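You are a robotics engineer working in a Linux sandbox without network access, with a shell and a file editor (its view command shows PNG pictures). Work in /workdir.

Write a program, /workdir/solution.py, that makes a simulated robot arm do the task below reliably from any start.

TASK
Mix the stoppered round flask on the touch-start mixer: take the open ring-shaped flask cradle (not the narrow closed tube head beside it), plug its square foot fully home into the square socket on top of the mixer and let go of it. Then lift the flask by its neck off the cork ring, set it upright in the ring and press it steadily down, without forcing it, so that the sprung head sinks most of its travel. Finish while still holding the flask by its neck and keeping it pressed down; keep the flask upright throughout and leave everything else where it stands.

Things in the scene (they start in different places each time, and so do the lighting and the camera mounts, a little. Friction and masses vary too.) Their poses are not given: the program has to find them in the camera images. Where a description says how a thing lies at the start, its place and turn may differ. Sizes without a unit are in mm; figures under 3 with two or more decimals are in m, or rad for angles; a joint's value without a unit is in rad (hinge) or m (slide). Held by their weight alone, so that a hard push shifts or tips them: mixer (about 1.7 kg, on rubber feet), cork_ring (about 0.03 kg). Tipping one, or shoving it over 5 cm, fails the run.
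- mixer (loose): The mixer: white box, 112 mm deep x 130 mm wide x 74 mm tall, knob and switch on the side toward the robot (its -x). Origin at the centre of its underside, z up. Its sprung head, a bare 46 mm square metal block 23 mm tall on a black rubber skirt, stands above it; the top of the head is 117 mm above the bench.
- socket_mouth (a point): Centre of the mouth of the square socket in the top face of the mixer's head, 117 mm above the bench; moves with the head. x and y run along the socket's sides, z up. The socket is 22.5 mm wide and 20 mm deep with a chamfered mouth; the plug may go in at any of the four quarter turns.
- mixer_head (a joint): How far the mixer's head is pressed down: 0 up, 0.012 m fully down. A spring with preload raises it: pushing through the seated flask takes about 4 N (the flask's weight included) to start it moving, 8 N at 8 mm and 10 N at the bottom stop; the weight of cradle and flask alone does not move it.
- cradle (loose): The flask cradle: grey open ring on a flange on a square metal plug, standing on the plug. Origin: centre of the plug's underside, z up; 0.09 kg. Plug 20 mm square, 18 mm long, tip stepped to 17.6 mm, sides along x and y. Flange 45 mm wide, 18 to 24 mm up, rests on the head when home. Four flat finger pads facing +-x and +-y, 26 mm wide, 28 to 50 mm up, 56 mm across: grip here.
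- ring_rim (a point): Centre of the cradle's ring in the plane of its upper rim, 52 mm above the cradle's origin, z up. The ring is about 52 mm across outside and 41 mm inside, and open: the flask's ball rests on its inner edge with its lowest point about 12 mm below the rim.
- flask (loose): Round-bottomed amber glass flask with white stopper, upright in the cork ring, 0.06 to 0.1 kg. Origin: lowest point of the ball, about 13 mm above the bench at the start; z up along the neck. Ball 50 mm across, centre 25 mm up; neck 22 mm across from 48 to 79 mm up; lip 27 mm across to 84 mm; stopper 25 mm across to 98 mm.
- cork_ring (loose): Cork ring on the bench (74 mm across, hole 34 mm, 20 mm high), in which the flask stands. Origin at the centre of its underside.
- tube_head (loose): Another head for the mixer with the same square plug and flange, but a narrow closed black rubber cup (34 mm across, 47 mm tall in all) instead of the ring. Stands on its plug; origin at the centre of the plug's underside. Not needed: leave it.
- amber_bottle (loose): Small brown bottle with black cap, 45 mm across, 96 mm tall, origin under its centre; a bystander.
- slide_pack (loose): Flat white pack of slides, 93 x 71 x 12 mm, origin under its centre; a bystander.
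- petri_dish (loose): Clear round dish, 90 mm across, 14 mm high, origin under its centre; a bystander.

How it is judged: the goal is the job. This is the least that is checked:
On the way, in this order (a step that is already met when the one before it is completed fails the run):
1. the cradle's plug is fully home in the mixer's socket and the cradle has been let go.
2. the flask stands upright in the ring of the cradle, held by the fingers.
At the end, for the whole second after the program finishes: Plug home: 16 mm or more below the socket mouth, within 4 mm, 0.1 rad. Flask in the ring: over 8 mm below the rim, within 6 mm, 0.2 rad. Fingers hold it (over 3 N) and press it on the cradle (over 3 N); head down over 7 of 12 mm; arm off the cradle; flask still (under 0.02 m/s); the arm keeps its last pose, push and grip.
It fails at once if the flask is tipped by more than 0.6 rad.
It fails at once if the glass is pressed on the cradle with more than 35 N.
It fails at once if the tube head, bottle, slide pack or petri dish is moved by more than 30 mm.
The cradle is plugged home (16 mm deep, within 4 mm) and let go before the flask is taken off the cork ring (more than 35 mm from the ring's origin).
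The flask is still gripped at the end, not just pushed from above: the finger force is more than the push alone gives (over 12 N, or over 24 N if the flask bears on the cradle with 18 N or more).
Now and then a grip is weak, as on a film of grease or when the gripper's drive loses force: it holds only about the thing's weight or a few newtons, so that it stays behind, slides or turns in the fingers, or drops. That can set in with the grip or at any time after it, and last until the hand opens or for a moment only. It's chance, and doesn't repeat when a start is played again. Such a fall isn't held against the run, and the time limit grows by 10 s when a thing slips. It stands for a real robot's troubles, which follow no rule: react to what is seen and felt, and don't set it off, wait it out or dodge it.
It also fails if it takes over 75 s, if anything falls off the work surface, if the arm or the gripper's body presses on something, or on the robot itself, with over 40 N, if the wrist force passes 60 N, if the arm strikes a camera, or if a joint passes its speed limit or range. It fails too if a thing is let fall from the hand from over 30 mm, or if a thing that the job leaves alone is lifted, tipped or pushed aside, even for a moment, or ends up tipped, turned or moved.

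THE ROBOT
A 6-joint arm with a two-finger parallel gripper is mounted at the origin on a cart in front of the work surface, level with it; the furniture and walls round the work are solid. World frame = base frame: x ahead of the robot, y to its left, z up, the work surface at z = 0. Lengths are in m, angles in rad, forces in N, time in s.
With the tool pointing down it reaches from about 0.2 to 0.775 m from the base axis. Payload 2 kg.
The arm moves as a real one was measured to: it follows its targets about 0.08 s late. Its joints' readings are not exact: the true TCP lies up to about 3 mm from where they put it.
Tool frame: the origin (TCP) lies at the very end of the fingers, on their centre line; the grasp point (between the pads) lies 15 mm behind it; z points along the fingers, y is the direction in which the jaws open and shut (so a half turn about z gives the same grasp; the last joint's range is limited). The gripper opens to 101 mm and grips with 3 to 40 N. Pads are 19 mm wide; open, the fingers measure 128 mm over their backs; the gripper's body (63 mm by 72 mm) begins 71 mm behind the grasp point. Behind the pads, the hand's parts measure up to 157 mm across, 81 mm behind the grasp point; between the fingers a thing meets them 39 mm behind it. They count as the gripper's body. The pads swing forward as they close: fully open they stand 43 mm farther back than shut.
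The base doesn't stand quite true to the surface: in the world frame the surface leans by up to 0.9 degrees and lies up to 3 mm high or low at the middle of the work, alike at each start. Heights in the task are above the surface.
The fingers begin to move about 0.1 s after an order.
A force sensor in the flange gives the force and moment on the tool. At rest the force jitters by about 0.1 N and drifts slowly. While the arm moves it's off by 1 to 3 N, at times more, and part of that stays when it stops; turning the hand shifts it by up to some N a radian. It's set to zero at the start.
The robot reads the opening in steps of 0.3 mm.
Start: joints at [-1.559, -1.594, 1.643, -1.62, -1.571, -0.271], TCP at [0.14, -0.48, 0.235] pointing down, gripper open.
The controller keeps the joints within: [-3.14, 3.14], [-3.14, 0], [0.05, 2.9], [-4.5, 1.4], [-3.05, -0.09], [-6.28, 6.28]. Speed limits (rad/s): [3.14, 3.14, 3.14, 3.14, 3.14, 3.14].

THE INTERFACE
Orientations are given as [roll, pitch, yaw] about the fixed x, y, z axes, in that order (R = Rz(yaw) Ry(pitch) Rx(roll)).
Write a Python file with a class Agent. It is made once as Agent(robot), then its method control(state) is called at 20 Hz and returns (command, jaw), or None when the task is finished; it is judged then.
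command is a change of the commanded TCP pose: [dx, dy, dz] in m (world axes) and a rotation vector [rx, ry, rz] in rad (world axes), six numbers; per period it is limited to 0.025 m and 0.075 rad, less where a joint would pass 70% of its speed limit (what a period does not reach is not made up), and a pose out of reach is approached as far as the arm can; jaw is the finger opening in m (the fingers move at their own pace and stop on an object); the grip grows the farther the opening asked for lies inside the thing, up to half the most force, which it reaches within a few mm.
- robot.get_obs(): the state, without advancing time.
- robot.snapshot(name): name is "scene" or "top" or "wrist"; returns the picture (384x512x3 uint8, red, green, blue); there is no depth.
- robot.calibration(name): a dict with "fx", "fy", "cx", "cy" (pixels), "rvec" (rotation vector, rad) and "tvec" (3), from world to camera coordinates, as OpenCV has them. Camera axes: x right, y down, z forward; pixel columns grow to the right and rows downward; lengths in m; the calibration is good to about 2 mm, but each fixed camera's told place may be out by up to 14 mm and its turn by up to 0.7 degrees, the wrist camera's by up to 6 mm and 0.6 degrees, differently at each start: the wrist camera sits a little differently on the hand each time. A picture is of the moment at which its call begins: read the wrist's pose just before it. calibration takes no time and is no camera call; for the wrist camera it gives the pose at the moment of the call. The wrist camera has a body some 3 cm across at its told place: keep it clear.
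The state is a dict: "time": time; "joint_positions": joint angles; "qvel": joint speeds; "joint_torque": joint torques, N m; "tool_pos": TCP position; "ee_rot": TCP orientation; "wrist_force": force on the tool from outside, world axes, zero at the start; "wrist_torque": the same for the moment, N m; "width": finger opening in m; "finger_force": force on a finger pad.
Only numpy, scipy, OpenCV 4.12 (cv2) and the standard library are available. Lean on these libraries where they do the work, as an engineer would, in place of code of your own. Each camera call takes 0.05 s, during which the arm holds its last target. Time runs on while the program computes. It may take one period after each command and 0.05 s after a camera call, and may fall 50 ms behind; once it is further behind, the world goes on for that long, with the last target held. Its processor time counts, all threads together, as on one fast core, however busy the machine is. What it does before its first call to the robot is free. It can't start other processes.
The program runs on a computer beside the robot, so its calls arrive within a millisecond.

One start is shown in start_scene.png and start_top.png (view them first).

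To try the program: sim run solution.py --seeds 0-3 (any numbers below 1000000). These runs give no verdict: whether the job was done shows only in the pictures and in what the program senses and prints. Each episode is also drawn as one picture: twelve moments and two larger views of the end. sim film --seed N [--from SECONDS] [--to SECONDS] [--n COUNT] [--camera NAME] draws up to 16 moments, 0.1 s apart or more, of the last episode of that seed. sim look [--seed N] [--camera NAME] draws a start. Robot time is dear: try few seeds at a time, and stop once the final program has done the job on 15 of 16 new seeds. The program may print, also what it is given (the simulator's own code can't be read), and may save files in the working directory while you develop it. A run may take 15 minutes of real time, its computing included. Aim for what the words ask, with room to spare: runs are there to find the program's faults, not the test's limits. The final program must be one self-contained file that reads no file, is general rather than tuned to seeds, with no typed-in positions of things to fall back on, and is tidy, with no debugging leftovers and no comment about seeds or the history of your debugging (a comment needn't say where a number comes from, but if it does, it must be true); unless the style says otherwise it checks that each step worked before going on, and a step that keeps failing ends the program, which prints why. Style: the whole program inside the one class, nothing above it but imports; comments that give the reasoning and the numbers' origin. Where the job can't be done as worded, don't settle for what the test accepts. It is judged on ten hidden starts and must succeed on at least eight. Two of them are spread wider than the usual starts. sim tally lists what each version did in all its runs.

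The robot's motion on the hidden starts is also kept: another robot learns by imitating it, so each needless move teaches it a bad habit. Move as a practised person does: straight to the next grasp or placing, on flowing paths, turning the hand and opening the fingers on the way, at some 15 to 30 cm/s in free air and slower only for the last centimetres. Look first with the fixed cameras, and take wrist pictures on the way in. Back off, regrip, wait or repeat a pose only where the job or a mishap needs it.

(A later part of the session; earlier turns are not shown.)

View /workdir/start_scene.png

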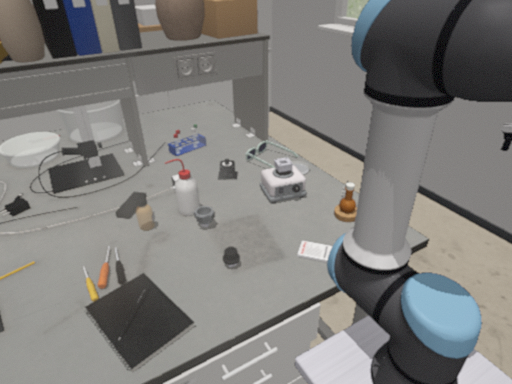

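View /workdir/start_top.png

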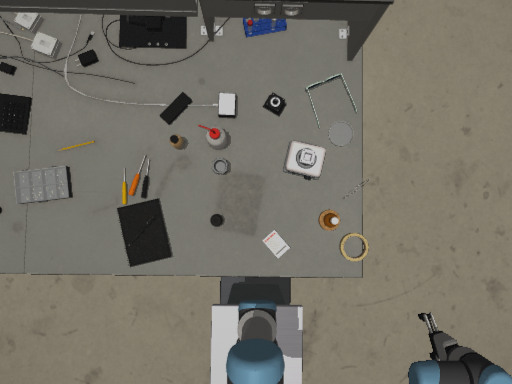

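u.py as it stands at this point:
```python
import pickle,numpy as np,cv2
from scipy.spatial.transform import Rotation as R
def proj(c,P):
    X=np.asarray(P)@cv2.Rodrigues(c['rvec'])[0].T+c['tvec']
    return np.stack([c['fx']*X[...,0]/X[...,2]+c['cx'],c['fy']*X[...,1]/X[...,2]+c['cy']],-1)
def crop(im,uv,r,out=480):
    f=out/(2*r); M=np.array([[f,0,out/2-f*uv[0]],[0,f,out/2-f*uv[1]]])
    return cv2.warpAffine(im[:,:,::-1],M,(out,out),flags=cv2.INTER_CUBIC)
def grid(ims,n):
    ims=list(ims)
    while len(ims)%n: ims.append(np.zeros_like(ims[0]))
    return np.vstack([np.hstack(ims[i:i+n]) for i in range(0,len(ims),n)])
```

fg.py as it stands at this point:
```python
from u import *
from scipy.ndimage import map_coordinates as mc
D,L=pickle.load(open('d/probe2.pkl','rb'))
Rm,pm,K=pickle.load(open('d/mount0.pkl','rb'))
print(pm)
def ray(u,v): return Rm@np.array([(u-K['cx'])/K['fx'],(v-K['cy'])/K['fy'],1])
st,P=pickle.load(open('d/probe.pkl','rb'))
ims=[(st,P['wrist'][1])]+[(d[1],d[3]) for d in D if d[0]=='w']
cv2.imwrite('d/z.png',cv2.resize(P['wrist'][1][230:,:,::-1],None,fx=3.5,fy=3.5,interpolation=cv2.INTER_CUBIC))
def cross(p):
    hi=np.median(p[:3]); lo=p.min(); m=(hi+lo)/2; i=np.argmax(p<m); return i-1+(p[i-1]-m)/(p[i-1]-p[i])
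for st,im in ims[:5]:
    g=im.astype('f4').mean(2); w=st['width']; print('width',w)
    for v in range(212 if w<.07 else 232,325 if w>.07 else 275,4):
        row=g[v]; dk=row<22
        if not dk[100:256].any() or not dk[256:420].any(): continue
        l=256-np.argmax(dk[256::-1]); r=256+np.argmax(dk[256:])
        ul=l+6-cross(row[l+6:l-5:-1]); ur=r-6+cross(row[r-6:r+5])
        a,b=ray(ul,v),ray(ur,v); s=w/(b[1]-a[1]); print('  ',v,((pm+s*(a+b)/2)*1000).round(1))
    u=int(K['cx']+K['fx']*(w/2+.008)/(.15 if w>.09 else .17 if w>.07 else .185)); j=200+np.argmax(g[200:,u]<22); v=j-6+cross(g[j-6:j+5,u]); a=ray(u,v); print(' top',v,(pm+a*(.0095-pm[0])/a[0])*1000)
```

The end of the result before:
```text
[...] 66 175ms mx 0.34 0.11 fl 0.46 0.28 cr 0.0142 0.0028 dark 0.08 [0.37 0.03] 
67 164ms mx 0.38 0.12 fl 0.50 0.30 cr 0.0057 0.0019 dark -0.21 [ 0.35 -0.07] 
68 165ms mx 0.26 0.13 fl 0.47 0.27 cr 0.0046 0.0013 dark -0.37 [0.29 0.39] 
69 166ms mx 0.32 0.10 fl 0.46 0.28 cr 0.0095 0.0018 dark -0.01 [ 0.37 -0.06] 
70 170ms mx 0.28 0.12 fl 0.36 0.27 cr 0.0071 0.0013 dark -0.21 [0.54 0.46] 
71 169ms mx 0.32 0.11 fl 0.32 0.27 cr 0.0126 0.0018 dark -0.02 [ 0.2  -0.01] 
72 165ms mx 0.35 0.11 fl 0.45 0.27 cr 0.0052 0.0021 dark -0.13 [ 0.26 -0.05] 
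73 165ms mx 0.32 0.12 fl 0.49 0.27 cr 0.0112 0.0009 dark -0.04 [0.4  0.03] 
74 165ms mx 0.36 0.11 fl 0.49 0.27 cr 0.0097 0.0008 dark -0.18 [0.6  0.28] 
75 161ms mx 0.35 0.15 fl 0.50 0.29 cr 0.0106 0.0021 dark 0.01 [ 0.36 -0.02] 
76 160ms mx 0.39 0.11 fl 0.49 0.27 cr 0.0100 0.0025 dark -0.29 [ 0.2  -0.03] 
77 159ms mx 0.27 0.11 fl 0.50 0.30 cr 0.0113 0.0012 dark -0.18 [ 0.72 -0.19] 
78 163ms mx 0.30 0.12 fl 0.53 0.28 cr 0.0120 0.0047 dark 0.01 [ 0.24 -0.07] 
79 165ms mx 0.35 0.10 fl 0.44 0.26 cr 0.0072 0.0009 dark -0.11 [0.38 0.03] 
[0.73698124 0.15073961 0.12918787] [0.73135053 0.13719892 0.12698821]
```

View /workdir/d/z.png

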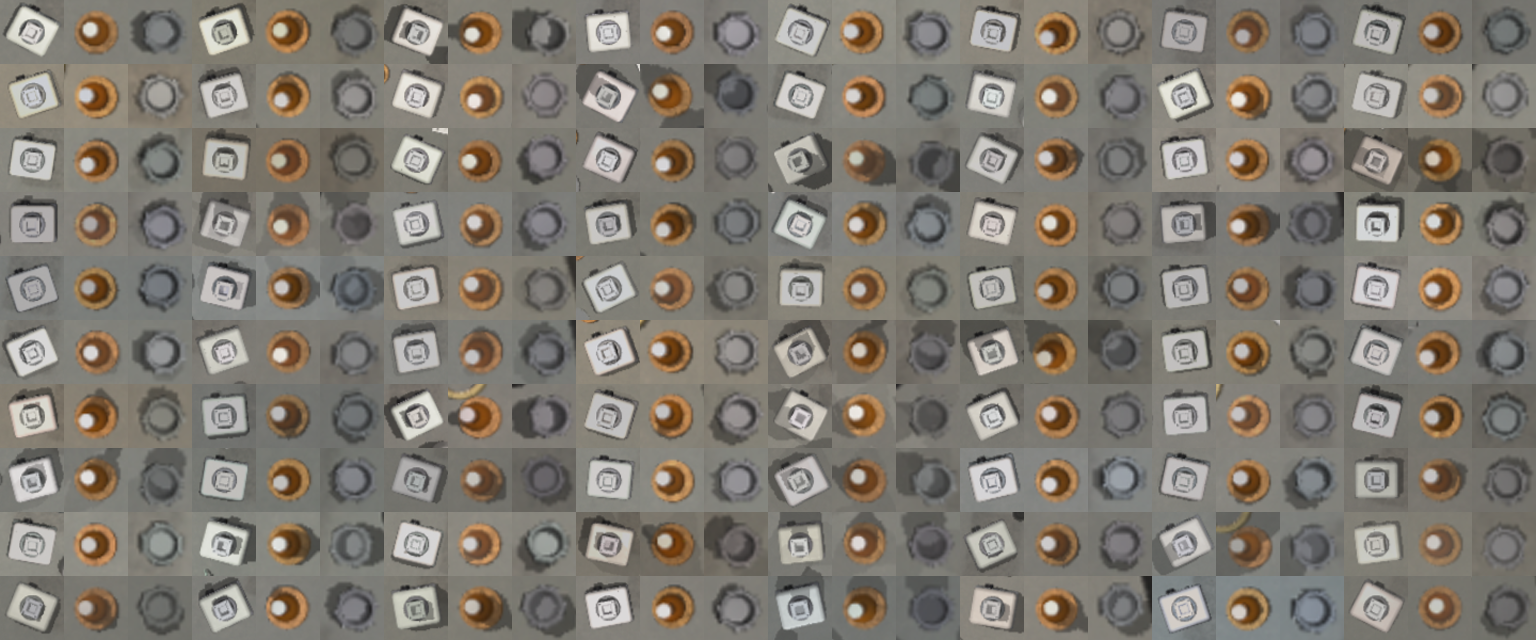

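```bash
cd /workdir; cat > solution.py <<'E'
from types import SimpleNamespace

import cv2
import numpy as np
from scipy.ndimage import map_coordinates
from scipy.spatial.transform import Rotation


class Agent:
    """Plugs the cradle into the mixer, sets the flask in it and presses it down.

    The top camera gives rough places. Wrist pictures taken on the way in refine
    them in one Kalman filter, together with the wrist camera's own mounting.
    The job is a generator that yields one command per period.

    Units are m, rad, N and s. The "hand" frame is the tool frame turned half
    round about its x, so that its z is up when the fingers point down; the
    wrist camera is on its +x side.
    """

    DT = 0.05
    UP = np.array([0.0, 0.0, 1.0])
    FLIP = Rotation.from_euler("x", np.pi)

    # Sizes from the task description.
    MOUTH_Z = 0.117        # socket mouth above the bench
    PLUG = 0.018           # plug length: its depth when the flange is home
    RIM_Z = 0.052          # cradle's rim above its origin
    CRADLE_WIDTH = 0.056   # across the finger pads
    CRADLE_PAD_Z = 0.028   # lower edge of those pads
    FLASK_Z = 0.013        # flask's origin above the bench
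    SEAT_Z = 0.040         # flask's origin above the cradle's, when in the ring
    NECK_WIDTH = 0.022
    NECK_Z = 0.048         # where the neck leaves the ball
    # Measured in wrist pictures: a dark screw in each corner of the head's top.
    SCREW = 0.0177

    # Free-air motion. Turn rate plus base rate stay under the 2.2 rad/s at
    # which the controller starts to cut commands short.
    SPEED, ACCEL = 0.28, 0.7
    TURN_RATE, TURN_ACCEL, BASE_RATE = 1.3, 5.0, 0.85

    # Filter state: six numbers each (place, then roll, pitch, yaw). The mixer's
    # are those of its socket mouth; the camera's correct its told mounting.
    SLOT = {"camera": slice(0, 6), "mixer": slice(6, 12),
            "cradle": slice(12, 18), "flask": slice(18, 24)}

    def __init__(self, robot):
        cv2.setNumThreads(1)
        self.robot = robot
        self.cradle_edges = self._cradle_edges()
        self.x = np.zeros(24)
        self.P = np.zeros((24, 24))
        self.held = None       # the thing whose pose is kept in the hand frame
        self.last_seen = {}    # thing -> the view in which it was last fitted
        self.tall = []         # (place, radius) of things the hand keeps clear of
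        self.job = self._job()

    def control(self, state):
        self.state = state
        try:
            return next(self.job, None)
        except RuntimeError as why:
            print(f"Stopped at {state['time']:.1f} s: {why}")
            return None

    # ------------------------------------------------------------------ the job

    def _job(self):
        self.pos, self.rot = self._hand(self.state)
        self.jaw = self.state["width"]
        self._calibrate_on_fingers()
        self._survey()
        yield from self._grip_cradle()
        yield from self._plug_cradle()
        yield from self._grip_flask()
        yield from self._seat_flask()

    def _grip_cradle(self):
        x = self.x[self.SLOT["cradle"]]
        rise = self.CRADLE_PAD_Z - self._setback(self.CRADLE_WIDTH)
        choice = []

        def goal():
            if "cradle" not in self.last_seen:
                return x[:3] + rise * self.UP, self.rot
            if not choice or abs(x[5] - choice[0]) > 0.3:
                x[5] = self._clearest_yaw(x[:2], x[5])
                choice[:] = [x[5]]
            return x[:3] + rise * self.UP, Rotation.from_euler("z", x[5])

        self.jaw = self.CRADLE_WIDTH + 0.018
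        yield from self._travel(goal, lift=0, top=0.2, drop=0.06, target="cradle")
        self.jaw = self.CRADLE_WIDTH - 0.008
        yield from self._wait(1.0)
        self._attach("cradle")

    def _plug_cradle(self):
        mixer, cradle = self.x[self.SLOT["mixer"]], self.x[self.SLOT["cradle"]]
        way = mixer[:2] - self.pos[:2]
        mixer[5] = self._quarter_near(mixer[5], np.arctan2(way[1], way[0]))

        def goal():
            rot = Rotation.from_euler("z", mixer[5]) * Rotation.from_euler("xyz", cradle[3:]).inv()
            return mixer[:3] - (self.PLUG + 0.002) * self.UP - rot.apply(cradle[:3]), rot

        yield from self._travel(goal, lift=0.06, top=goal()[0][2] + 0.07, drop=0.035, target="mixer", slow=0.03)
        yield from self._wait(0.3)
        self.jaw = self.CRADLE_WIDTH + 0.018
        yield from self._wait(0.5)
        self._detach()
        cradle[2] += 0.002

    def _grip_flask(self):
        flask = self.x[self.SLOT["flask"]]
        rot = self.rot

        def goal():
            return flask[:3] + (self.NECK_Z - self._setback(self.NECK_WIDTH)) * self.UP, rot

        yield from self._travel(goal, lift=0.03, top=self.pos[2] + 0.07, drop=0.06, target="flask", jaw=0.044)
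        while self.jaw > self.NECK_WIDTH - 0.008:
            self.jaw -= 0.003 if self.jaw > 0.030 else 0.001
            yield self._command(self.pos + np.clip((self.state["wrist_force"][2] - 2) * 1e-4, 0, 5e-4) * self.UP)
        yield from self._wait(0.5)
        self._attach("flask")

    def _seat_flask(self):
        cradle, flask = self.x[self.SLOT["cradle"]], self.x[self.SLOT["flask"]]
        flask[1] = 0
        rot = self.rot

        def goal():
            return cradle[:3] + (self.SEAT_Z - 0.009) * self.UP - rot.apply(flask[:3]), rot

        yield from self._travel(goal, lift=0.05, top=goal()[0][2] + 0.055, drop=0.03, slow=0.02)
        yield from self._wait(0.6)

    def _attach(self, name):
        """From now on the thing's pose is kept in the hand frame."""
        x = self.x[self.SLOT[name]]
        pos, rot = self._hand(self.state)
        x[:3] = rot.inv().apply(x[:3] - pos)
        x[1], x[3:] = 0, 0
        self._forget(name, [0.001, 0.0003, 0.001, 0.003, 0.02, 0.003])
        self.held = name

    def _detach(self):
        x = self.x[self.SLOT[self.held]]
        pos, rot = self._hand(self.state)
        x[:3] = pos + rot.apply(x[:3])
        x[3:] = (rot * Rotation.from_euler("xyz", x[3:])).as_euler("xyz")
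        self.held = None

    def _clearest_yaw(self, place, yaw):
        """Of the four ways to grip the cradle, a near one that keeps clear of its neighbours."""
        now = self.rot.as_euler("xyz")[2]
        way = self.x[self.SLOT["mixer"]][:2] - place

        def cost(a):
            side = np.array([-np.sin(a), np.cos(a)])
            crowding = 0.0
            for centre, radius in self.tall:
                # Opened for the cradle, the knuckles reach about 70 mm to each side.
                d = centre - place
                gap = np.linalg.norm(d - np.clip(d @ side, -0.06, 0.06) * side) - radius - 0.02
                crowding += max(0.0, 0.02 - gap)
            later = abs((a - np.arctan2(way[1], way[0]) + np.pi) % (2 * np.pi) - np.pi)
            return abs(a - now) + 0.4 * later + 80 * crowding

        return min(self._quarter_near(yaw, now) + np.pi / 2 * np.array([-1, 0, 1]), key=cost)

    @staticmethod
    def _quarter_near(yaw, wanted):
        return wanted + (yaw - wanted + np.pi / 4) % (np.pi / 2) - np.pi / 4

    @staticmethod
    def _setback(width):
        """How far the fingertips stand behind the TCP. They swing on 55 mm links,
        which gives the stated 43 mm when open and fits the wrist pictures between."""
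        return 0.055 * (0.998 - np.sqrt(1 - min(0.058 + width / 0.11, 1) ** 2))

    # ------------------------------------------------------------------- motion

    def _hand(self, state):
        return np.array(state["tool_pos"]), Rotation.from_euler("xyz", state["ee_rot"]) * self.FLIP

    def _command(self, pos, turn=(0.0, 0.0, 0.0)):
        step = np.r_[pos - self.pos, turn]
        self.pos, self.rot = pos, Rotation.from_rotvec(turn) * self.rot
        return step, self.jaw

    def _wait(self, seconds):
        for _ in range(round(seconds / self.DT)):
            yield self._command(self.pos)

    def _plan(self, end, lift, top, drop, slow):
        """An arch: straight up by `lift`, over at height `top`, straight down by `drop`.
        Returns arc lengths, the points at them and the speed allowed there."""
        start = self.pos
        over = np.r_[end[:2], top]
        corner = np.r_[start[:2], top] if lift else start
        span = np.linalg.norm(over - corner)
        inward = (over - corner) / max(span, 1e-6) * min(span / 2, 0.14)
        t = np.linspace(0, 1, 40)[:, None]

        def bend(a, b, c):
            return (1 - t) ** 2 * a + 2 * t * (1 - t) * b + t ** 2 * c

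        rise = bend(start + lift * self.UP, corner, corner + inward) if lift else start
        points = np.vstack([start, rise, bend(over - inward, over, end + drop * self.UP), end])
        along = np.r_[0, np.cumsum(np.linalg.norm(np.diff(points, axis=0), axis=1))]
        s, ds = np.linspace(0, along[-1], max(int(along[-1] / 0.002), 4), retstep=True)
        points = np.column_stack([np.interp(s, along, c) for c in points.T])
        curvature = np.linalg.norm(np.gradient(np.gradient(points, ds, axis=0), ds, axis=0), axis=1)
        speed = np.minimum(np.sqrt(1.2 / (curvature + 1e-6)), self.SPEED)
        speed = np.minimum(speed, self.BASE_RATE * np.hypot(points[:, 0], points[:, 1]))
        speed[s > s[-1] - slow] = 0.04
        speed[-1] = 0.01
        for i in range(len(s) - 2, -1, -1):
            speed[i] = min(speed[i], np.sqrt(speed[i + 1] ** 2 + 2 * self.ACCEL * ds))
        return s, points, speed

    def _travel(self, goal, lift, top, drop, target=None, slow=0.008, jaw=None):
        """Follows an arch to goal(), which may change as pictures of `target` come in."""
        planned = goal()[0]
        s, points, speed = self._plan(planned, lift, top, drop, slow)
        gate = s[-1] - drop
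        at = v = 0.0
        shift, drift, spin = np.zeros(3), np.zeros(3), np.zeros(3)
        shots, fits, last_shot = 0, 0, -1.0
        while at < s[-1]:
            left = gate - at
            if target and left < 0.3 and self._in_view(target):
                if left > -0.005 and at - last_shot > np.clip(left, 0.025, 0.09) or (fits == 0 and left < 0.005):
                    fits += self._look(target)
                    shots, last_shot = shots + 1, at
                    if shots > 10:
                        raise RuntimeError(f"cannot make out the {target}")
            end, rot = goal()
            error = (rot * self.rot.inv()).as_rotvec()
            if at >= lift:
                if jaw is not None and left < 0.15:
                    self.jaw = jaw
                drift += (np.clip(5 * (end - planned - shift), -0.12, 0.12) - drift) * 0.6
                shift += drift * self.DT
                angle = np.linalg.norm(error) + 1e-9
                wanted = error / angle * min(self.TURN_RATE, np.sqrt(self.TURN_ACCEL * angle), 8 * angle)
                change = wanted - spin
                spin += change * min(1, self.TURN_ACCEL * self.DT / (np.linalg.norm(change) + 1e-9))
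            v = min(v + self.ACCEL * self.DT, np.interp(at + v * self.DT / 2, s, speed))
            ready = np.linalg.norm(error) < 0.1 and np.linalg.norm((end - planned - shift)[:2]) < 0.003 and (fits or not target)
            if left >= 0 and not ready:
                v = min(v, np.sqrt(2 * self.ACCEL * left), 0.7 * left / self.DT)
            at = min(at + v * self.DT, s[-1])
            yield self._command(np.array([np.interp(at, s, c) for c in points.T]) + shift, spin * self.DT)

    # ------------------------------------------------- first look, from the top

    def _survey(self):
        """Rough places of the things, from a 3 mm map of the top picture."""
        cal = self.robot.calibration("top")
        picture = self.robot.snapshot("top")
        cell, plane = 0.003, 0.06
        X, Y = np.meshgrid(np.arange(0.15, 0.85, cell), np.arange(-0.65, 0.65, cell), indexing="ij")
        turn = cv2.Rodrigues(np.asarray(cal["rvec"]))[0]
        eye = -turn.T @ cal["tvec"]
        K = np.array([[cal["fx"], 0, cal["cx"]], [0, cal["fy"], cal["cy"]], [0, 0, 1]])
        grid = np.array([[0, cell, X[0, 0]], [cell, 0, Y[0, 0]], [0, 0, plane]]) - np.outer(eye, self.UP)
        plan = cv2.warpPerspective(picture, K @ turn @ grid, X.shape[::-1],
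                                   flags=cv2.INTER_LINEAR | cv2.WARP_INVERSE_MAP)
        reach = (np.hypot(X, Y) < 0.8) & (X > 0.2)
        # Ratios of colours do not change in shadow; both maps are relative to the bench.
        log = np.log(plan.astype(np.float32) + 8)
        light, blue = log.mean(axis=2), log[..., 2] - log[..., 0]
        light -= np.median(light[reach])
        blue -= np.median(blue[reach])
        u, v = np.mgrid[-30:31, -30:31] * cell
        r = np.hypot(u, v)

        def mean(image, mask):
            n = int(np.abs(u[mask]).max() / cell + np.abs(v[mask]).max() / cell) + 1
            crop = slice(max(30 - n, 0), 31 + n)
            return cv2.filter2D(image, -1, (mask / mask.sum())[crop, crop].astype(np.float32))

        def band(image, inner, outer):
            return mean(image, (r >= inner) & (r <= outer))

        def peak(score, height, allowed=reach):
            i = np.unravel_index(np.where(allowed, score, -np.inf).argmax(), X.shape)
            return i, eye + (np.array([X[i], Y[i], plane]) - eye) * (height - eye[2]) / (plane - eye[2])

        def away(place, radius):
            return np.hypot(X - place[0], Y - place[1]) > radius

        # Mixer: a white 112 x 130 mm lid with a dark collar in its middle.
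        bright = np.clip(light, -0.1, 0.5)
        i, mixer = peak(band(bright, 0.038, 0.055) - 0.3 * band(bright, 0.026, 0.034)
                        - 0.7 * band(bright, 0.08, 0.09), 0.074)
        patch = cv2.getRectSubPix(bright, r.shape, (float(i[1]), float(i[0])))
        yaws = np.linspace(-np.pi / 2, np.pi / 2, 61)
        outside = [np.maximum(abs(u * np.cos(a) + v * np.sin(a)) - 0.056,
                              abs(v * np.cos(a) - u * np.sin(a)) - 0.065) for a in yaws]
        lids = [patch[(d < 0) & (d > -0.015)].mean() - patch[(d > 0) & (d < 0.015)].mean() for d in outside]
        mixer_yaw = yaws[np.argmax(lids)]

        # Flask: ball and cork ring make the only orange disc 74 mm across.
        warm = np.clip(-blue, 0, 0.7)
        orange = band(warm, 0.018, 0.034) - 0.5 * band(warm, 0.044, 0.054)
        j, flask = peak(orange, 0.025)

        # Cradle: a bluish disc 56 mm across with edges round its ring, neither
        # black like the tube head nor white like the slide pack.
        tint = np.clip(blue, -0.02, 0.15)
        edges = np.minimum(np.hypot(*np.gradient(light)), 0.125)
        tone = band(light, 0, 0.018)
        ring = (np.maximum(band(tint, 0, 0.025) - band(tint, 0.034, 0.044), 0)
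                * np.maximum(band(edges, 0.016, 0.029) - 0.5 * band(edges, 0.038, 0.05)
                             - 0.5 * band(edges, 0, 0.009), 0)
                * np.clip((tone + 1.1) / 0.4, 0, 1) * np.clip((0.45 - tone) / 0.2, 0, 1))
        k, cradle = peak(ring, 0.045, reach & away(mixer, 0.085))
        self.dbg = (max(lids), orange[j], ring[k], np.max(ring * (reach & away(mixer, 0.085) & away(cradle, .05))), np.max(orange * (reach & away(flask, .06))))
        for name, found in (("mixer", max(lids) > 0.1), ("flask", orange[j] > 0.2), ("cradle", ring[k] > 5e-4)):
            if not found:
                raise RuntimeError(f"no {name} in the top picture")

        # Neighbours of the cradle: black or coloured things some 40 mm across.
        self.tall = [(mixer[:2], 0.075)]
        odd = np.maximum(np.clip(-light - 0.7, 0, 0.5), np.minimum(warm, 0.5))
        blobs = band(odd, 0, 0.017) - 1.5 * band(odd, 0.033, 0.042)
        near = away(cradle, 0.05) & ~away(cradle, 0.18)
        for _ in range(4):
            i, place = peak(blobs, plane, near)
            if blobs[i] > 0.12:
                self.tall.append((place[:2], 0.025))
            near &= away(place, 0.04)

        self.x[self.SLOT["mixer"]] = *mixer[:2], self.MOUTH_Z, 0, 0, mixer_yaw
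        self.x[self.SLOT["cradle"]] = *cradle[:2], 0, 0, 0, 0
        self.x[self.SLOT["flask"]] = *flask[:2], self.FLASK_Z, 0, 0, 0
        # The top camera's error (up to 30 mm on the bench) and the bench's height
        # are mostly shared, so the first close look also corrects the other things.
        shared = np.diag(np.square([0.015, 0.015, 0.003, 0, 0, 0]))
        own = np.diag(np.square([0.005, 0.005, 0.002, 0.01, 0.01, 0.5]))
        self.P[6:, 6:] = np.kron(np.ones((3, 3)), shared) + np.kron(np.eye(3), own)

    # ------------------------------------------------------------- wrist camera

    def _view(self, picture=True):
        state = self.robot.get_obs() if picture else self.state
        pos, rot = self._hand(state)
        image = self.robot.snapshot("wrist") if picture else None
        return SimpleNamespace(pos=pos, R=rot.as_matrix(), width=state["width"], image=image)

    def _to_hand(self, name, points, view, x):
        """Points of a thing's own frame, in the hand frame."""
        if name == "camera":
            return points
        pose = x[self.SLOT[name]]
        points = points @ Rotation.from_euler("xyz", pose[3:]).as_matrix().T + pose[:3]
        return points if name == self.held else (points - view.pos) @ view.R

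    def _eye(self, name, view, x):
        """The camera's place in a thing's own frame."""
        axes = self._to_hand(name, np.vstack([np.zeros(3), np.eye(3)]), view, x)
        return (axes[1:] - axes[0]) @ (self.mount_pos + x[:3] - axes[0])

    def _pixels(self, name, points, view, x):
        p = self._to_hand(name, points, view, x) - self.mount_pos - x[:3]
        p = p @ (cv2.Rodrigues(x[3:6])[0] @ self.mount_rot)
        return p[:, :2] / np.maximum(p[:, 2:], 1e-3) * self.focal + self.centre

    def _unhidden(self, name, points, view, x):
        """Which points lie in the picture, and not behind the fingers or the held cradle."""
        uv = self._pixels(name, points, view, x)
        free = np.all((uv > 6) & (uv < (505, 330)), axis=1)
        eye = self.mount_pos + x[:3]
        ray = self._to_hand(name, points, view, x) - eye
        tips = self._setback(view.width)
        for face in (0.011, -0.011):    # the two sides of the 19 mm wide fingers
            t = (face - eye[0]) / np.minimum(ray[:, 0], -1e-6)
            y, z = (eye + t[:, None] * ray)[:, 1:].T
            free &= (t > 1) | (z < tips - 0.002) | ((abs(y) < view.width / 2 - 0.002) & (z < tips + 0.02))
        if self.held == "cradle" and name != "cradle":
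            spine = np.outer([0, 0.018, 0.028, 0.05], self.UP)
            for centre, radius in zip(self._to_hand("cradle", spine, view, x), (0.016, 0.026, 0.033, 0.033)):
                cut = eye + ray * ((centre[2] - eye[2]) / ray[:, 2:])
                free &= np.linalg.norm(cut - centre, axis=1) > radius
        return free

    def _in_view(self, name):
        view = self._view(picture=False)
        return self._unhidden(name, self._features(name, view, self.x)[0], view, self.x).mean() > (
            0.45 if name in self.last_seen else 0.8)

    @staticmethod
    def _arc(radius, z, angles):
        """Points on a level circle and its tangents there."""
        c, s = np.cos(angles), np.sin(angles)
        return np.column_stack([radius * c, radius * s, z + 0 * c, -s, c, 0 * c])

    @staticmethod
    def _line(a, b, count):
        """Points on a straight edge, short of its corners, and its direction."""
        a, b = np.array(a), np.array(b)
        t = (np.arange(count)[:, None] + 1) / (count + 1)
        return np.hstack([a + t * (b - a), 0 * t + (b - a) / np.linalg.norm(b - a)])

    def _cradle_edges(self):
        """The cradle's rim, inside and out, and the outlines of its four pads."""
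        corners = [(0.028, -0.013, 0.05), (0.028, 0.013, 0.05), (0.028, 0.013, 0.028), (0.028, -0.013, 0.028)]
        quarter = np.vstack([self._line(corners[i - 1], corners[i], 8 if i % 2 else 3) for i in range(4)] + [
            self._line((0.028, 0.013, 0.05), (0.0225, 0.013, 0.05), 1),
            self._line((0.0225, -0.013, 0.05), (0.028, -0.013, 0.05), 1),
            self._arc(0.026, self.RIM_Z, np.radians([37, 42, 48, 53])),
            self._arc(0.0205, self.RIM_Z, np.radians(np.arange(0, 90, 10)))])
        turns = Rotation.from_euler("z", np.arange(4) * np.pi / 2)
        return np.vstack([np.hstack([t.apply(quarter[:, :3]), t.apply(quarter[:, 3:])]) for t in turns])

    def _features(self, name, view, x):
        """Points of a thing that face the camera, and the edge direction at each (none for screws)."""
        if name == "mixer":
            return self.SCREW * np.array([[1.0, 1, 0], [-1, 1, 0], [-1, -1, 0], [1, -1, 0]]), None
        eye = self._eye(name, view, x)
        if name == "cradle":
            edges = self.cradle_edges
            ray = eye - edges[:, :3]
            ray /= np.linalg.norm(ray, axis=1, keepdims=True)
            px, py, pz = (edges[:, None, :3] + ray[:, None] * np.linspace(0.002, 0.03, 8)[:, None]).T
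            r, wide, narrow = np.hypot(px, py), np.maximum(abs(px), abs(py)), np.minimum(abs(px), abs(py))
            solid = (r > 0.0205) & (((r < 0.026) & (pz < self.RIM_Z)) | ((wide < 0.028) & (narrow < 0.013) & (pz < 0.05)))
            edges = edges[~solid.any(axis=0)]
        else:
            # The stopper's top, the near side of its foot and the near side of the ball's outline.
            facing = np.arctan2(eye[1], eye[0])
            sight = eye - 0.025 * self.UP
            k = 0.025 / np.linalg.norm(sight)
            ball = self._arc(0.025 * np.sqrt(1 - k * k), 0.025 * k, np.linspace(-1.7, 1.7, 24))
            tilt = Rotation.from_euler("yz", [np.arctan2(np.hypot(*sight[:2]), sight[2]), facing])
            edges = np.vstack([self._arc(0.0125, 0.098, np.linspace(0, 2 * np.pi, 36, endpoint=False)),
                               self._arc(0.0125, 0.084, facing + np.linspace(-0.9, 0.9, 10)),
                               np.hstack([tilt.apply(ball[:, :3]) + 0.025 * self.UP, tilt.apply(ball[:, 3:])])])
        return edges[:, :3], edges[:, 3:]

    def _project(self, name, points, tangents, view, x):
        """Pixels of edge points and the unit normals of the edges there."""
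        uv = self._pixels(name, points, view, x)
        along = self._pixels(name, points + 0.001 * tangents, view, x) - uv
        return uv, along[:, ::-1] * (-1, 1) / np.linalg.norm(along, axis=1, keepdims=True)

    @staticmethod
    def _edge_field(image):
        """Edge strength (0 to 1) as a vector at twice the edge's angle, so that either
        polarity counts. Colour edges count too: they survive where shadows hide the others."""
        rgb = cv2.GaussianBlur(image.astype(np.float32), (0, 0), 0.9)
        grey = rgb.mean(axis=2)
        level = cv2.blur(grey, (15, 15)) + 20
        tint = cv2.GaussianBlur(np.log((rgb[..., 2] + 15) / (rgb[..., 0] + 15)), (0, 0), 0.7)
        field = 0
        for channel, gain in ((grey, 1 / level), (np.clip(tint, -0.4, 0.4), 2.0)):
            gy, gx = np.gradient(channel)
            field = field + np.dstack([(gx * gx - gy * gy) * gain ** 2, 2 * gx * gy * gain ** 2])
        strength = np.sqrt(np.hypot(field[..., 0], field[..., 1])) + 1e-6
        return field / (strength * (strength + 0.04))[..., None]

    @staticmethod
    def _spot_field(image):
        """How much each pixel is a dark spot (0 to 1): the lesser curvature of the log image."""
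        log = np.log(cv2.GaussianBlur(image.astype(np.float32).mean(axis=2), (0, 0), 1.7) + 10)
        xx, yy, xy = (cv2.Sobel(log, -1, i, j) / 4 for i, j in ((2, 0), (0, 2), (1, 1)))
        least = np.maximum((xx + yy) / 2 - np.hypot((xx - yy) / 2, xy), 0)
        return (least / (least + 0.02))[..., None]

    def _marks(self, name, view, x):
        """Where the thing's visible features should be, and what the field should read there."""
        points, tangents = self._features(name, view, x)
        free = self._unhidden(name, points, view, x)
        if tangents is None:
            return points[free], self._pixels(name, points[free], view, x), None, np.ones((free.sum(), 1))
        uv, n = self._project(name, points[free], tangents[free], view, x)
        return points[free], uv, n, np.column_stack([n[:, 0] ** 2 - n[:, 1] ** 2, 2 * n[:, 0] * n[:, 1]])

    def _look(self, name, view=None):
        """Finds a thing in a wrist picture and updates the filter. Returns whether it was found."""
        view = view or self._view()
        slot = self.SLOT[name]
        index = np.arange(24)[slot]
        last = self.last_seen.get(name)
        if last and name != self.held:
            # The arm's reading error (up to 3 mm) changes slowly as it moves.
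            moved = 0.002 * np.linalg.norm(view.pos - last.pos) + 0.0005 * np.linalg.norm(view.R - last.R)
            self.P[index[:3], index[:3]] += moved ** 2 + 0.0001 ** 2
        spread = np.sqrt(self.P.diagonal()[slot])
        uv = self._marks(name, view, self.x)[1]
        if len(uv) < 2:
            return False
        scale = self.focal[0] / np.linalg.norm(self._eye(name, view, self.x))
        reach = int(np.clip(3 * spread[:3].max() * scale + 4, 0, 60))
        # The field covers the features, the search round them and room for a turn.
        corner = np.floor(uv.min(axis=0)).astype(int) - reach - 20
        size = np.ceil(np.ptp(uv, axis=0)).astype(int) + 2 * reach + 42
        crop = cv2.getRectSubPix(view.image, tuple(size.tolist()), tuple((corner + (size - 1) / 2).tolist()))
        field = self._spot_field(crop) if name == "mixer" else self._edge_field(crop)

        # Search: slide the model over the field, for each turn that is still in doubt.
        axis = 4 if name == self.held else 5
        doubt = 0 if name == "flask" else min(3 * spread[axis], 0.2 if name == "mixer" else 0.72)
        soft = cv2.GaussianBlur(field, (0, 0), 1.0)
        best = (-1.0, None, None)
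        for turn in np.linspace(-doubt, doubt, 1 + 2 * int(doubt / 0.08 + 0.5)) if doubt > 0.04 else [0.0]:
            x = self.x.copy()
            x[index[axis]] += turn
            _, uv, _, expect = self._marks(name, view, x)
            stencil = np.zeros((*(size[::-1] - 2 * reach), field.shape[2]), np.float32)
            at = np.clip(np.round(uv - corner - reach).astype(int), 0, size - 2 * reach - 1)
            np.add.at(stencil, (at[:, 1], at[:, 0]), expect / max(len(uv), 1))
            _, score, _, where = cv2.minMaxLoc(cv2.matchTemplate(soft, stencil, cv2.TM_CCORR))
            if score > best[0]:
                best = score, x, np.array(where, float) - reach
        score, x, offset = best

        # Refine: pair each feature with the nearest peak of the field, and fit.
        for window in (4, 3, 2):
            points, uv, normals, expect = self._marks(name, view, x)
            if len(points) < 2:
                return False
            uv, offset = uv + offset - corner, 0
            if normals is None:
                points, normals = np.repeat(points, 2, axis=0), np.tile(np.eye(2), (len(points), 1))
                uv = np.repeat([self._nearest_spot(field[..., 0], p, window) for p in uv], 2, axis=0)
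                expect = np.ones((len(uv), 1))
            found, weight = self._nearest_edge(field, uv, normals, expect, window)
            x, P, miss = self._fit(name, view, x, points, normals, found + corner, weight,
                                   0.2 if name == "mixer" else 0.8)
        good = (weight > 0.3) & (abs(miss) < 1)
        self.dbg = (name, round(score, 2), round(good.mean(), 2), len(good), reach, x.copy())
        if good.mean() < (0.7 if name == "mixer" else 0.4):
            return False
        self.x[:], self.P = x, P
        self.last_seen[name] = view
        return True

    @staticmethod
    def _nearest_spot(field, uv, window):
        patch = cv2.getRectSubPix(field, (2 * window + 1,) * 2, tuple(uv.tolist()))
        return uv + cv2.minMaxLoc(patch)[3] - window

    @staticmethod
    def _nearest_edge(field, uv, normals, expect, window):
        """The field's peak along each normal, to a fraction of a pixel, and its height."""
        steps = np.arange(-window - 1, window + 2)
        at = (uv[:, None] + steps[:, None] * normals[:, None])[..., ::-1].transpose(2, 0, 1)
        profile = sum(map_coordinates(field[..., c], at, order=1) * expect[:, c:c + 1] for c in range(field.shape[2]))
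        before, mid, after = profile[:, :-2], profile[:, 1:-1], profile[:, 2:]
        peaks = np.where((mid >= before) & (mid >= after), mid, 0).clip(0)
        pick = np.arange(len(uv)), (peaks * np.exp(-0.5 * (steps[1:-1] / window) ** 2)).argmax(axis=1)
        fine = 0.5 * (after - before)[pick] / np.maximum((2 * mid - before - after)[pick], 1e-6)
        return uv + (steps[1:-1][pick[1]] + fine.clip(-0.5, 0.5))[:, None] * normals, peaks[pick]

    def _fit(self, name, view, x, points, normals, found, weight, noise):
        """Iterated Kalman update from pixel distances along normals, with outliers weighted down."""
        def misses(state):
            return np.sum((found - self._pixels(name, points, view, state)) * normals, axis=1)

        base = misses(x)
        H = np.zeros((len(base), 24))
        for i in {*range(6), *range(24)[self.SLOT[name]]}:
            H[:, i] = (base - misses(x + 1e-5 * np.eye(24)[i])) / 1e-5
        miss = np.zeros_like(base)
        for _ in range(4):
            HW = H.T * (weight / (1 + (miss / 0.6) ** 2) / noise ** 2)
            P = np.linalg.solve(np.eye(24) + self.P @ HW @ H, self.P)
            fitted = self.x + P @ HW @ (base + H @ (x - self.x))
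            miss = base - H @ (fitted - x)
        return fitted, (P + P.T) / 2, miss

    def _forget(self, name, spread):
        slot = self.SLOT[name]
        self.P[slot], self.P[:, slot] = 0, 0
        self.P[slot, slot] = np.diag(np.square(spread))
        self.last_seen.pop(name, None)

    def _calibrate_on_fingers(self):
        """Corrects the wrist camera's told mounting (out by up to 6 mm) from the outline of
        the open, black fingertips: the error then vanishes just where things are gripped."""
        cal = self.robot.calibration("wrist")
        view = self._view()
        turn = cv2.Rodrigues(np.asarray(cal["rvec"]))[0]
        self.mount_rot = view.R.T @ turn.T
        self.mount_pos = view.R.T @ (-turn.T @ cal["tvec"] - view.pos)
        self.focal, self.centre = np.array([cal["fx"], cal["fy"]]), np.array([cal["cx"], cal["cy"]])
        self._forget("camera", [0.004] * 3 + [0.006] * 3)

        # In pictures the pads' faces lie 0.3 mm outside the opening that is read.
        y, z = view.width / 2 + 0.0003, self._setback(view.width)
        edges = np.vstack([self._line((0.0095, y + 0.012, z), (0.0095, y + 0.003, z), 10),
                           self._line((0.0095, y, z), (-0.0095, y, z), 12),
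                           self._line((-0.0095, y, z), (-0.0095, y, z + 0.017), 10)])
        edges = np.vstack([edges, edges * (1, -1, 1, -1, 1, -1)])
        points, tangents = edges[:, :3], edges[:, 3:]
        grey = cv2.GaussianBlur(view.image.astype(np.float32).mean(axis=2), (0, 0), 0.7)
        black = np.clip((40 - grey) / 20, 0, 1)
        field = self._edge_field(view.image)

        # Each finger is first found alone, as black on one side of its outline only.
        uv, normals = self._project("camera", points, tangents, view, self.x)
        shifts = np.mgrid[-24:25, -24:25].reshape(2, -1).T
        for side in np.split(np.arange(len(uv)), 2):
            inner, outer = (np.round(uv[side] + k * normals[side]).astype(int) + shifts[:, None] for k in (-1.5, 1.5))
            contrast = black[inner[..., 1], inner[..., 0]] - black[outer[..., 1], outer[..., 0]]
            uv[side] += shifts[contrast.sum(axis=1).argmax()]
        x = self.x
        for window in (3, 2):
            expect = np.column_stack([normals[:, 0] ** 2 - normals[:, 1] ** 2, 2 * normals[:, 0] * normals[:, 1]])
            found, weight = self._nearest_edge(field, uv, normals, expect, window)
            x, P, miss = self._fit("camera", view, x, points, normals, found, weight, 0.5)
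            uv, normals = self._project("camera", points, tangents, view, x)
        self.dbg = (np.mean(abs(miss) < 1), np.median(abs(miss)), uv)
        if np.mean(abs(miss) < 1) < 0.6:
            raise RuntimeError("cannot make out the fingertips in the wrist picture")
        self.x[:], self.P = x, P
E
for s in $(seq 0 39); do f=$(sim look --seed $s --camera wrist | sed 's/picture: //'); mv $f looks/wrist_$s.png; done
cat > t1.py <<'E'
from u import *
import time
from solution import Agent
st,P=pickle.load(open('d/probe.pkl','rb'))
class Rb:
    def __init__(s,sd): s.sd=sd; s.st=st; s.im=None
    def get_obs(s): return s.st
    def calibration(s,n): return P[n][0]
    def snapshot(s,n):
        if s.im is not None: return s.im
        return P[n][1] if s.sd is None else cv2.imread(f'looks/{n}_{s.sd}.png')[:,:,::-1].copy()
def draw(a,name,view,x,r=50):
    _,uv,_,_=a._marks(name,view,x); c=(uv.min(0)+uv.max(0))/2; im=crop(view.image,c,r,400)
    for p in (uv-c)*200/r+200: cv2.circle(im,tuple(np.round(p).astype(int).tolist()),1,(0,255,0),-1)
    return im
if __name__=='__main__':
  np.set_printoptions(precision=4,suppress=True,linewidth=200)
  o=[]
  for sd in range(40):
    a=Agent(Rb(sd)); t=time.time()
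    try: a._calibrate_on_fingers()
    except RuntimeError as e: print(e)
    print(sd,'%.0f'%((time.time()-t)*1e3),a.dbg[:2],a.x[:6])
    im=a.robot.snapshot('wrist')[:,:,::-1].copy()
    for p in a.dbg[2]: im[int(round(p[1])),int(round(p[0]))]=(0,255,0)
    o.append(im[220:340,90:430])
  cv2.imwrite('d/z2.png',grid(o,5))
  Z=[]
  for sd in range(80):
    a=Agent(Rb(sd)); t=time.time(); a._survey(); Z.append([*a.dbg,len(a.tall),time.time()-t,*a.x[[6,7,11,12,13,18,19]]])
  Z=np.array(Z); print(Z.min(0),Z.max(0),np.sort(Z[:,2]/Z[:,3])[:5],np.sort(Z[:,1]/Z[:,4])[:5],sep='\n')
  a=Agent(Rb(None)); a._calibrate_on_fingers(); a._survey(); print(a.x[:6],a.x[6:],a.tall)
  D,L=pickle.load(open('d/probe2.pkl','rb')); o=[]
  for d in D[:-6]:
    a.state=a.robot.st=d[1]; a.robot.im=d[3]
    for n in ('flask','mixer','cradle'):
        if a._in_view(n):
            t=time.time(); v=a._view(); ok=a._look(n,v); print(d[0],ok,'%.0fms'%((time.time()-t)*1e3),a.dbg[:5],a.x[a.SLOT[n]]); o.append(draw(a,n,v,a.dbg[5]))
  print(a.x[:6]); cv2.imwrite('d/z.png',grid(o[::2],5))
E
python3 t1.py
```

View /workdir/d/z.png

View /workdir/d/z2.png

```text
cannot make out the fingertips in the wrist picture
0 108 (np.float64(0.4375), np.float64(1.3286124913582824)) [0. 0. 0. 0. 0. 0.]
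cannot make out the fingertips in the wrist picture
1 93 (np.float64(0.484375), np.float64(1.0700288464522825)) [0. 0. 0. 0. 0. 0.]
cannot make out the fingertips in the wrist picture
2 96 (np.float64(0.46875), np.float64(1.3565421695009845)) [0. 0. 0. 0. 0. 0.]
cannot make out the fingertips in the wrist picture
3 95 (np.float64(0.34375), np.float64(1.578447029669924)) [0. 0. 0. 0. 0. 0.]
cannot make out the fingertips in the wrist picture
4 93 (np.float64(0.25), np.float64(2.6980223362723956)) [0. 0. 0. 0. 0. 0.]
cannot make out the fingertips in the wrist picture
5 94 (np.float64(0.328125), np.float64(2.2529001091620215)) [0. 0. 0. 0. 0. 0.]
cannot make out the fingertips in the wrist picture
6 83 (np.float64(0.3125), np.float64(1.526726981203741)) [0. 0. 0. 0. 0. 0.]
cannot make out the fingertips in the wrist picture
7 79 (np.float64(0.46875), np.float64(1.0767228219424005)) [0. 0. 0. 0. 0. 0.]
cannot make out the fingertips in the wrist picture
8 82 (np.float64(0.328125), np.float64(1.5231006239372007)) [0. 0. 0. 0. 0. 0.]
cannot make out the fingertips in the wrist picture
9 81 (np.float64(0.3125), np.float64(1.6423438782226993)) [0. 0. 0. 0. 0. 0.]
cannot make out the fingertips in the wrist picture
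10 81 (np.float64(0.4375), np.float64(1.4389022598100416)) [0. 0. 0. 0. 0. 0.]
cannot make out the fingertips in the wrist picture
11 81 (np.float64(0.421875), np.float64(1.1604809218770056)) [0. 0. 0. 0. 0. 0.]
cannot make out the fingertips in the wrist picture
12 83 (np.float64(0.3125), np.float64(1.9579797207616365)) [0. 0. 0. 0. 0. 0.]
cannot make out the fingertips in the wrist picture
13 79 (np.float64(0.328125), np.float64(1.7018982479151865)) [0. 0. 0. 0. 0. 0.]
cannot make out the fingertips in the wrist picture
14 80 (np.float64(0.421875), np.float64(1.2887864778827574)) [0. 0. 0. 0. 0. 0.]
cannot make out the fingertips in the wrist picture
15 80 (np.float64(0.453125), np.float64(1.0779230827703716)) [0. 0. 0. 0. 0. 0.]
cannot make out the fingertips in the wrist picture
16 82 (np.float64(0.328125), np.float64(1.2845563060204774)) [0. 0. 0. 0. 0. 0.]
cannot make out the fingertips in the wrist picture
17 84 (np.float64(0.359375), np.float64(1.4551321923060136)) [0. 0. 0. 0. 0. 0.]
cannot make out the fingertips in the wrist picture
18 80 (np.float64(0.21875), np.float64(1.6528723530883385)) [0. 0. 0. 0. 0. 0.]
cannot make out the fingertips in the wrist picture
19 82 (np.float64(0.34375), np.float64(1.2669903463558945)) [0. 0. 0. 0. 0. 0.]
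cannot make out the fingertips in the wrist picture
20 82 (np.float64(0.4375), np.float64(1.152353095225263)) [0. 0. 0. 0. 0. 0.]
cannot make out the fingertips in the wrist picture
21 88 (np.float64(0.28125), np.float64(2.5144024916736205)) [0. 0. 0. 0. 0. 0.]
cannot make out the fingertips in the wrist picture
22 84 (np.float64(0.359375), np.float64(1.41302958391379)) [0. 0. 0. 0. 0. 0.]
cannot make out the fingertips in the wrist picture
23 81 (np.float64(0.390625), np.float64(1.3382024864448985)) [0. 0. 0. 0. 0. 0.]
cannot make out the fingertips in the wrist picture
24 84 (np.float64(0.328125), np.float64(1.3206970632552073)) [0. 0. 0. 0. 0. 0.]
cannot make out the fingertips in the wrist picture
25 80 (np.float64(0.3125), np.float64(2.9586612013736335)) [0. 0. 0. 0. 0. 0.]
cannot make out the fingertips in the wrist picture
26 82 (np.float64(0.46875), np.float64(1.0328612978127256)) [0. 0. 0. 0. 0. 0.]
cannot make out the fingertips in the wrist picture
27 82 (np.float64(0.46875), np.float64(1.065554754140155)) [0. 0. 0. 0. 0. 0.]
cannot make out the fingertips in the wrist picture
28 81 (np.float64(0.390625), np.float64(1.3331201736149052)) [0. 0. 0. 0. 0. 0.]
cannot make out the fingertips in the wrist picture
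29 82 (np.float64(0.3125), np.float64(1.5533112547090462)) [0. 0. 0. 0. 0. 0.]
30 81 (np.float64(0.625), np.float64(0.6550109109273063)) [-0.0111  0.0044 -0.0133  0.0067  0.0017  0.0026]
cannot make out the fingertips in the wrist picture
31 82 (np.float64(0.390625), np.float64(1.4015148152755645)) [0. 0. 0. 0. 0. 0.]
cannot make out the fingertips in the wrist picture
32 82 (np.float64(0.40625), np.float64(1.2995802984101084)) [0. 0. 0. 0. 0. 0.]
cannot make out the fingertips in the wrist picture
33 83 (np.float64(0.171875), np.float64(3.1021026152965017)) [0. 0. 0. 0. 0. 0.]
cannot make out the fingertips in the wrist picture
34 82 (np.float64(0.4375), np.float64(1.2227109868060886)) [0. 0. 0. 0. 0. 0.]
cannot make out the fingertips in the wrist picture
35 81 (np.float64(0.5), np.float64(0.9966885311885402)) [0. 0. 0. 0. 0. 0.]
cannot make out the fingertips in the wrist picture
36 83 (np.float64(0.28125), np.float64(1.6787602008378215)) [0. 0. 0. 0. 0. 0.]
cannot make out the fingertips in the wrist picture
37 83 (np.float64(0.375), np.float64(1.1628540226712953)) [0. 0. 0. 0. 0. 0.]
cannot make out the fingertips in the wrist picture
38 84 (np.float64(0.46875), np.float64(1.1557566536121793)) [0. 0. 0. 0. 0. 0.]
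cannot make out the fingertips in the wrist picture
39 84 (np.float64(0.515625), np.float64(0.8748660031748299)) [0. 0. 0. 0. 0. 0.]
[ 0.1713  0.3566  0.0019  0.0008  0.3161  1.      0.1559  0.492  -0.1678 -0.576   0.2494 -0.0541  0.3597 -0.2803]
[ 0.332   0.631   0.0108  0.0047  0.3618  5.      0.2539  0.7354  0.1113  1.1519  0.674   0.3524  0.6336 -0.0617]
[1.0079 1.0206 1.0566 1.0909 1.0951]
[1.1156 1.1682 1.3222 1.3746 1.3763]
Traceback (most recent call last):
  File "/workdir/t1.py", line 32, in <module>
    a=Agent(Rb(None)); a._calibrate_on_fingers(); a._survey(); print(a.x[:6],a.x[6:],a.tall)
                       ~~~~~~~~~~~~~~~~~~~~~~~^^
  File "/workdir/solution.py", line 620, in _calibrate_on_fingers
    raise RuntimeError("cannot make out the fingertips in the wrist picture")
RuntimeError: cannot make out the fingertips in the wrist picture
```

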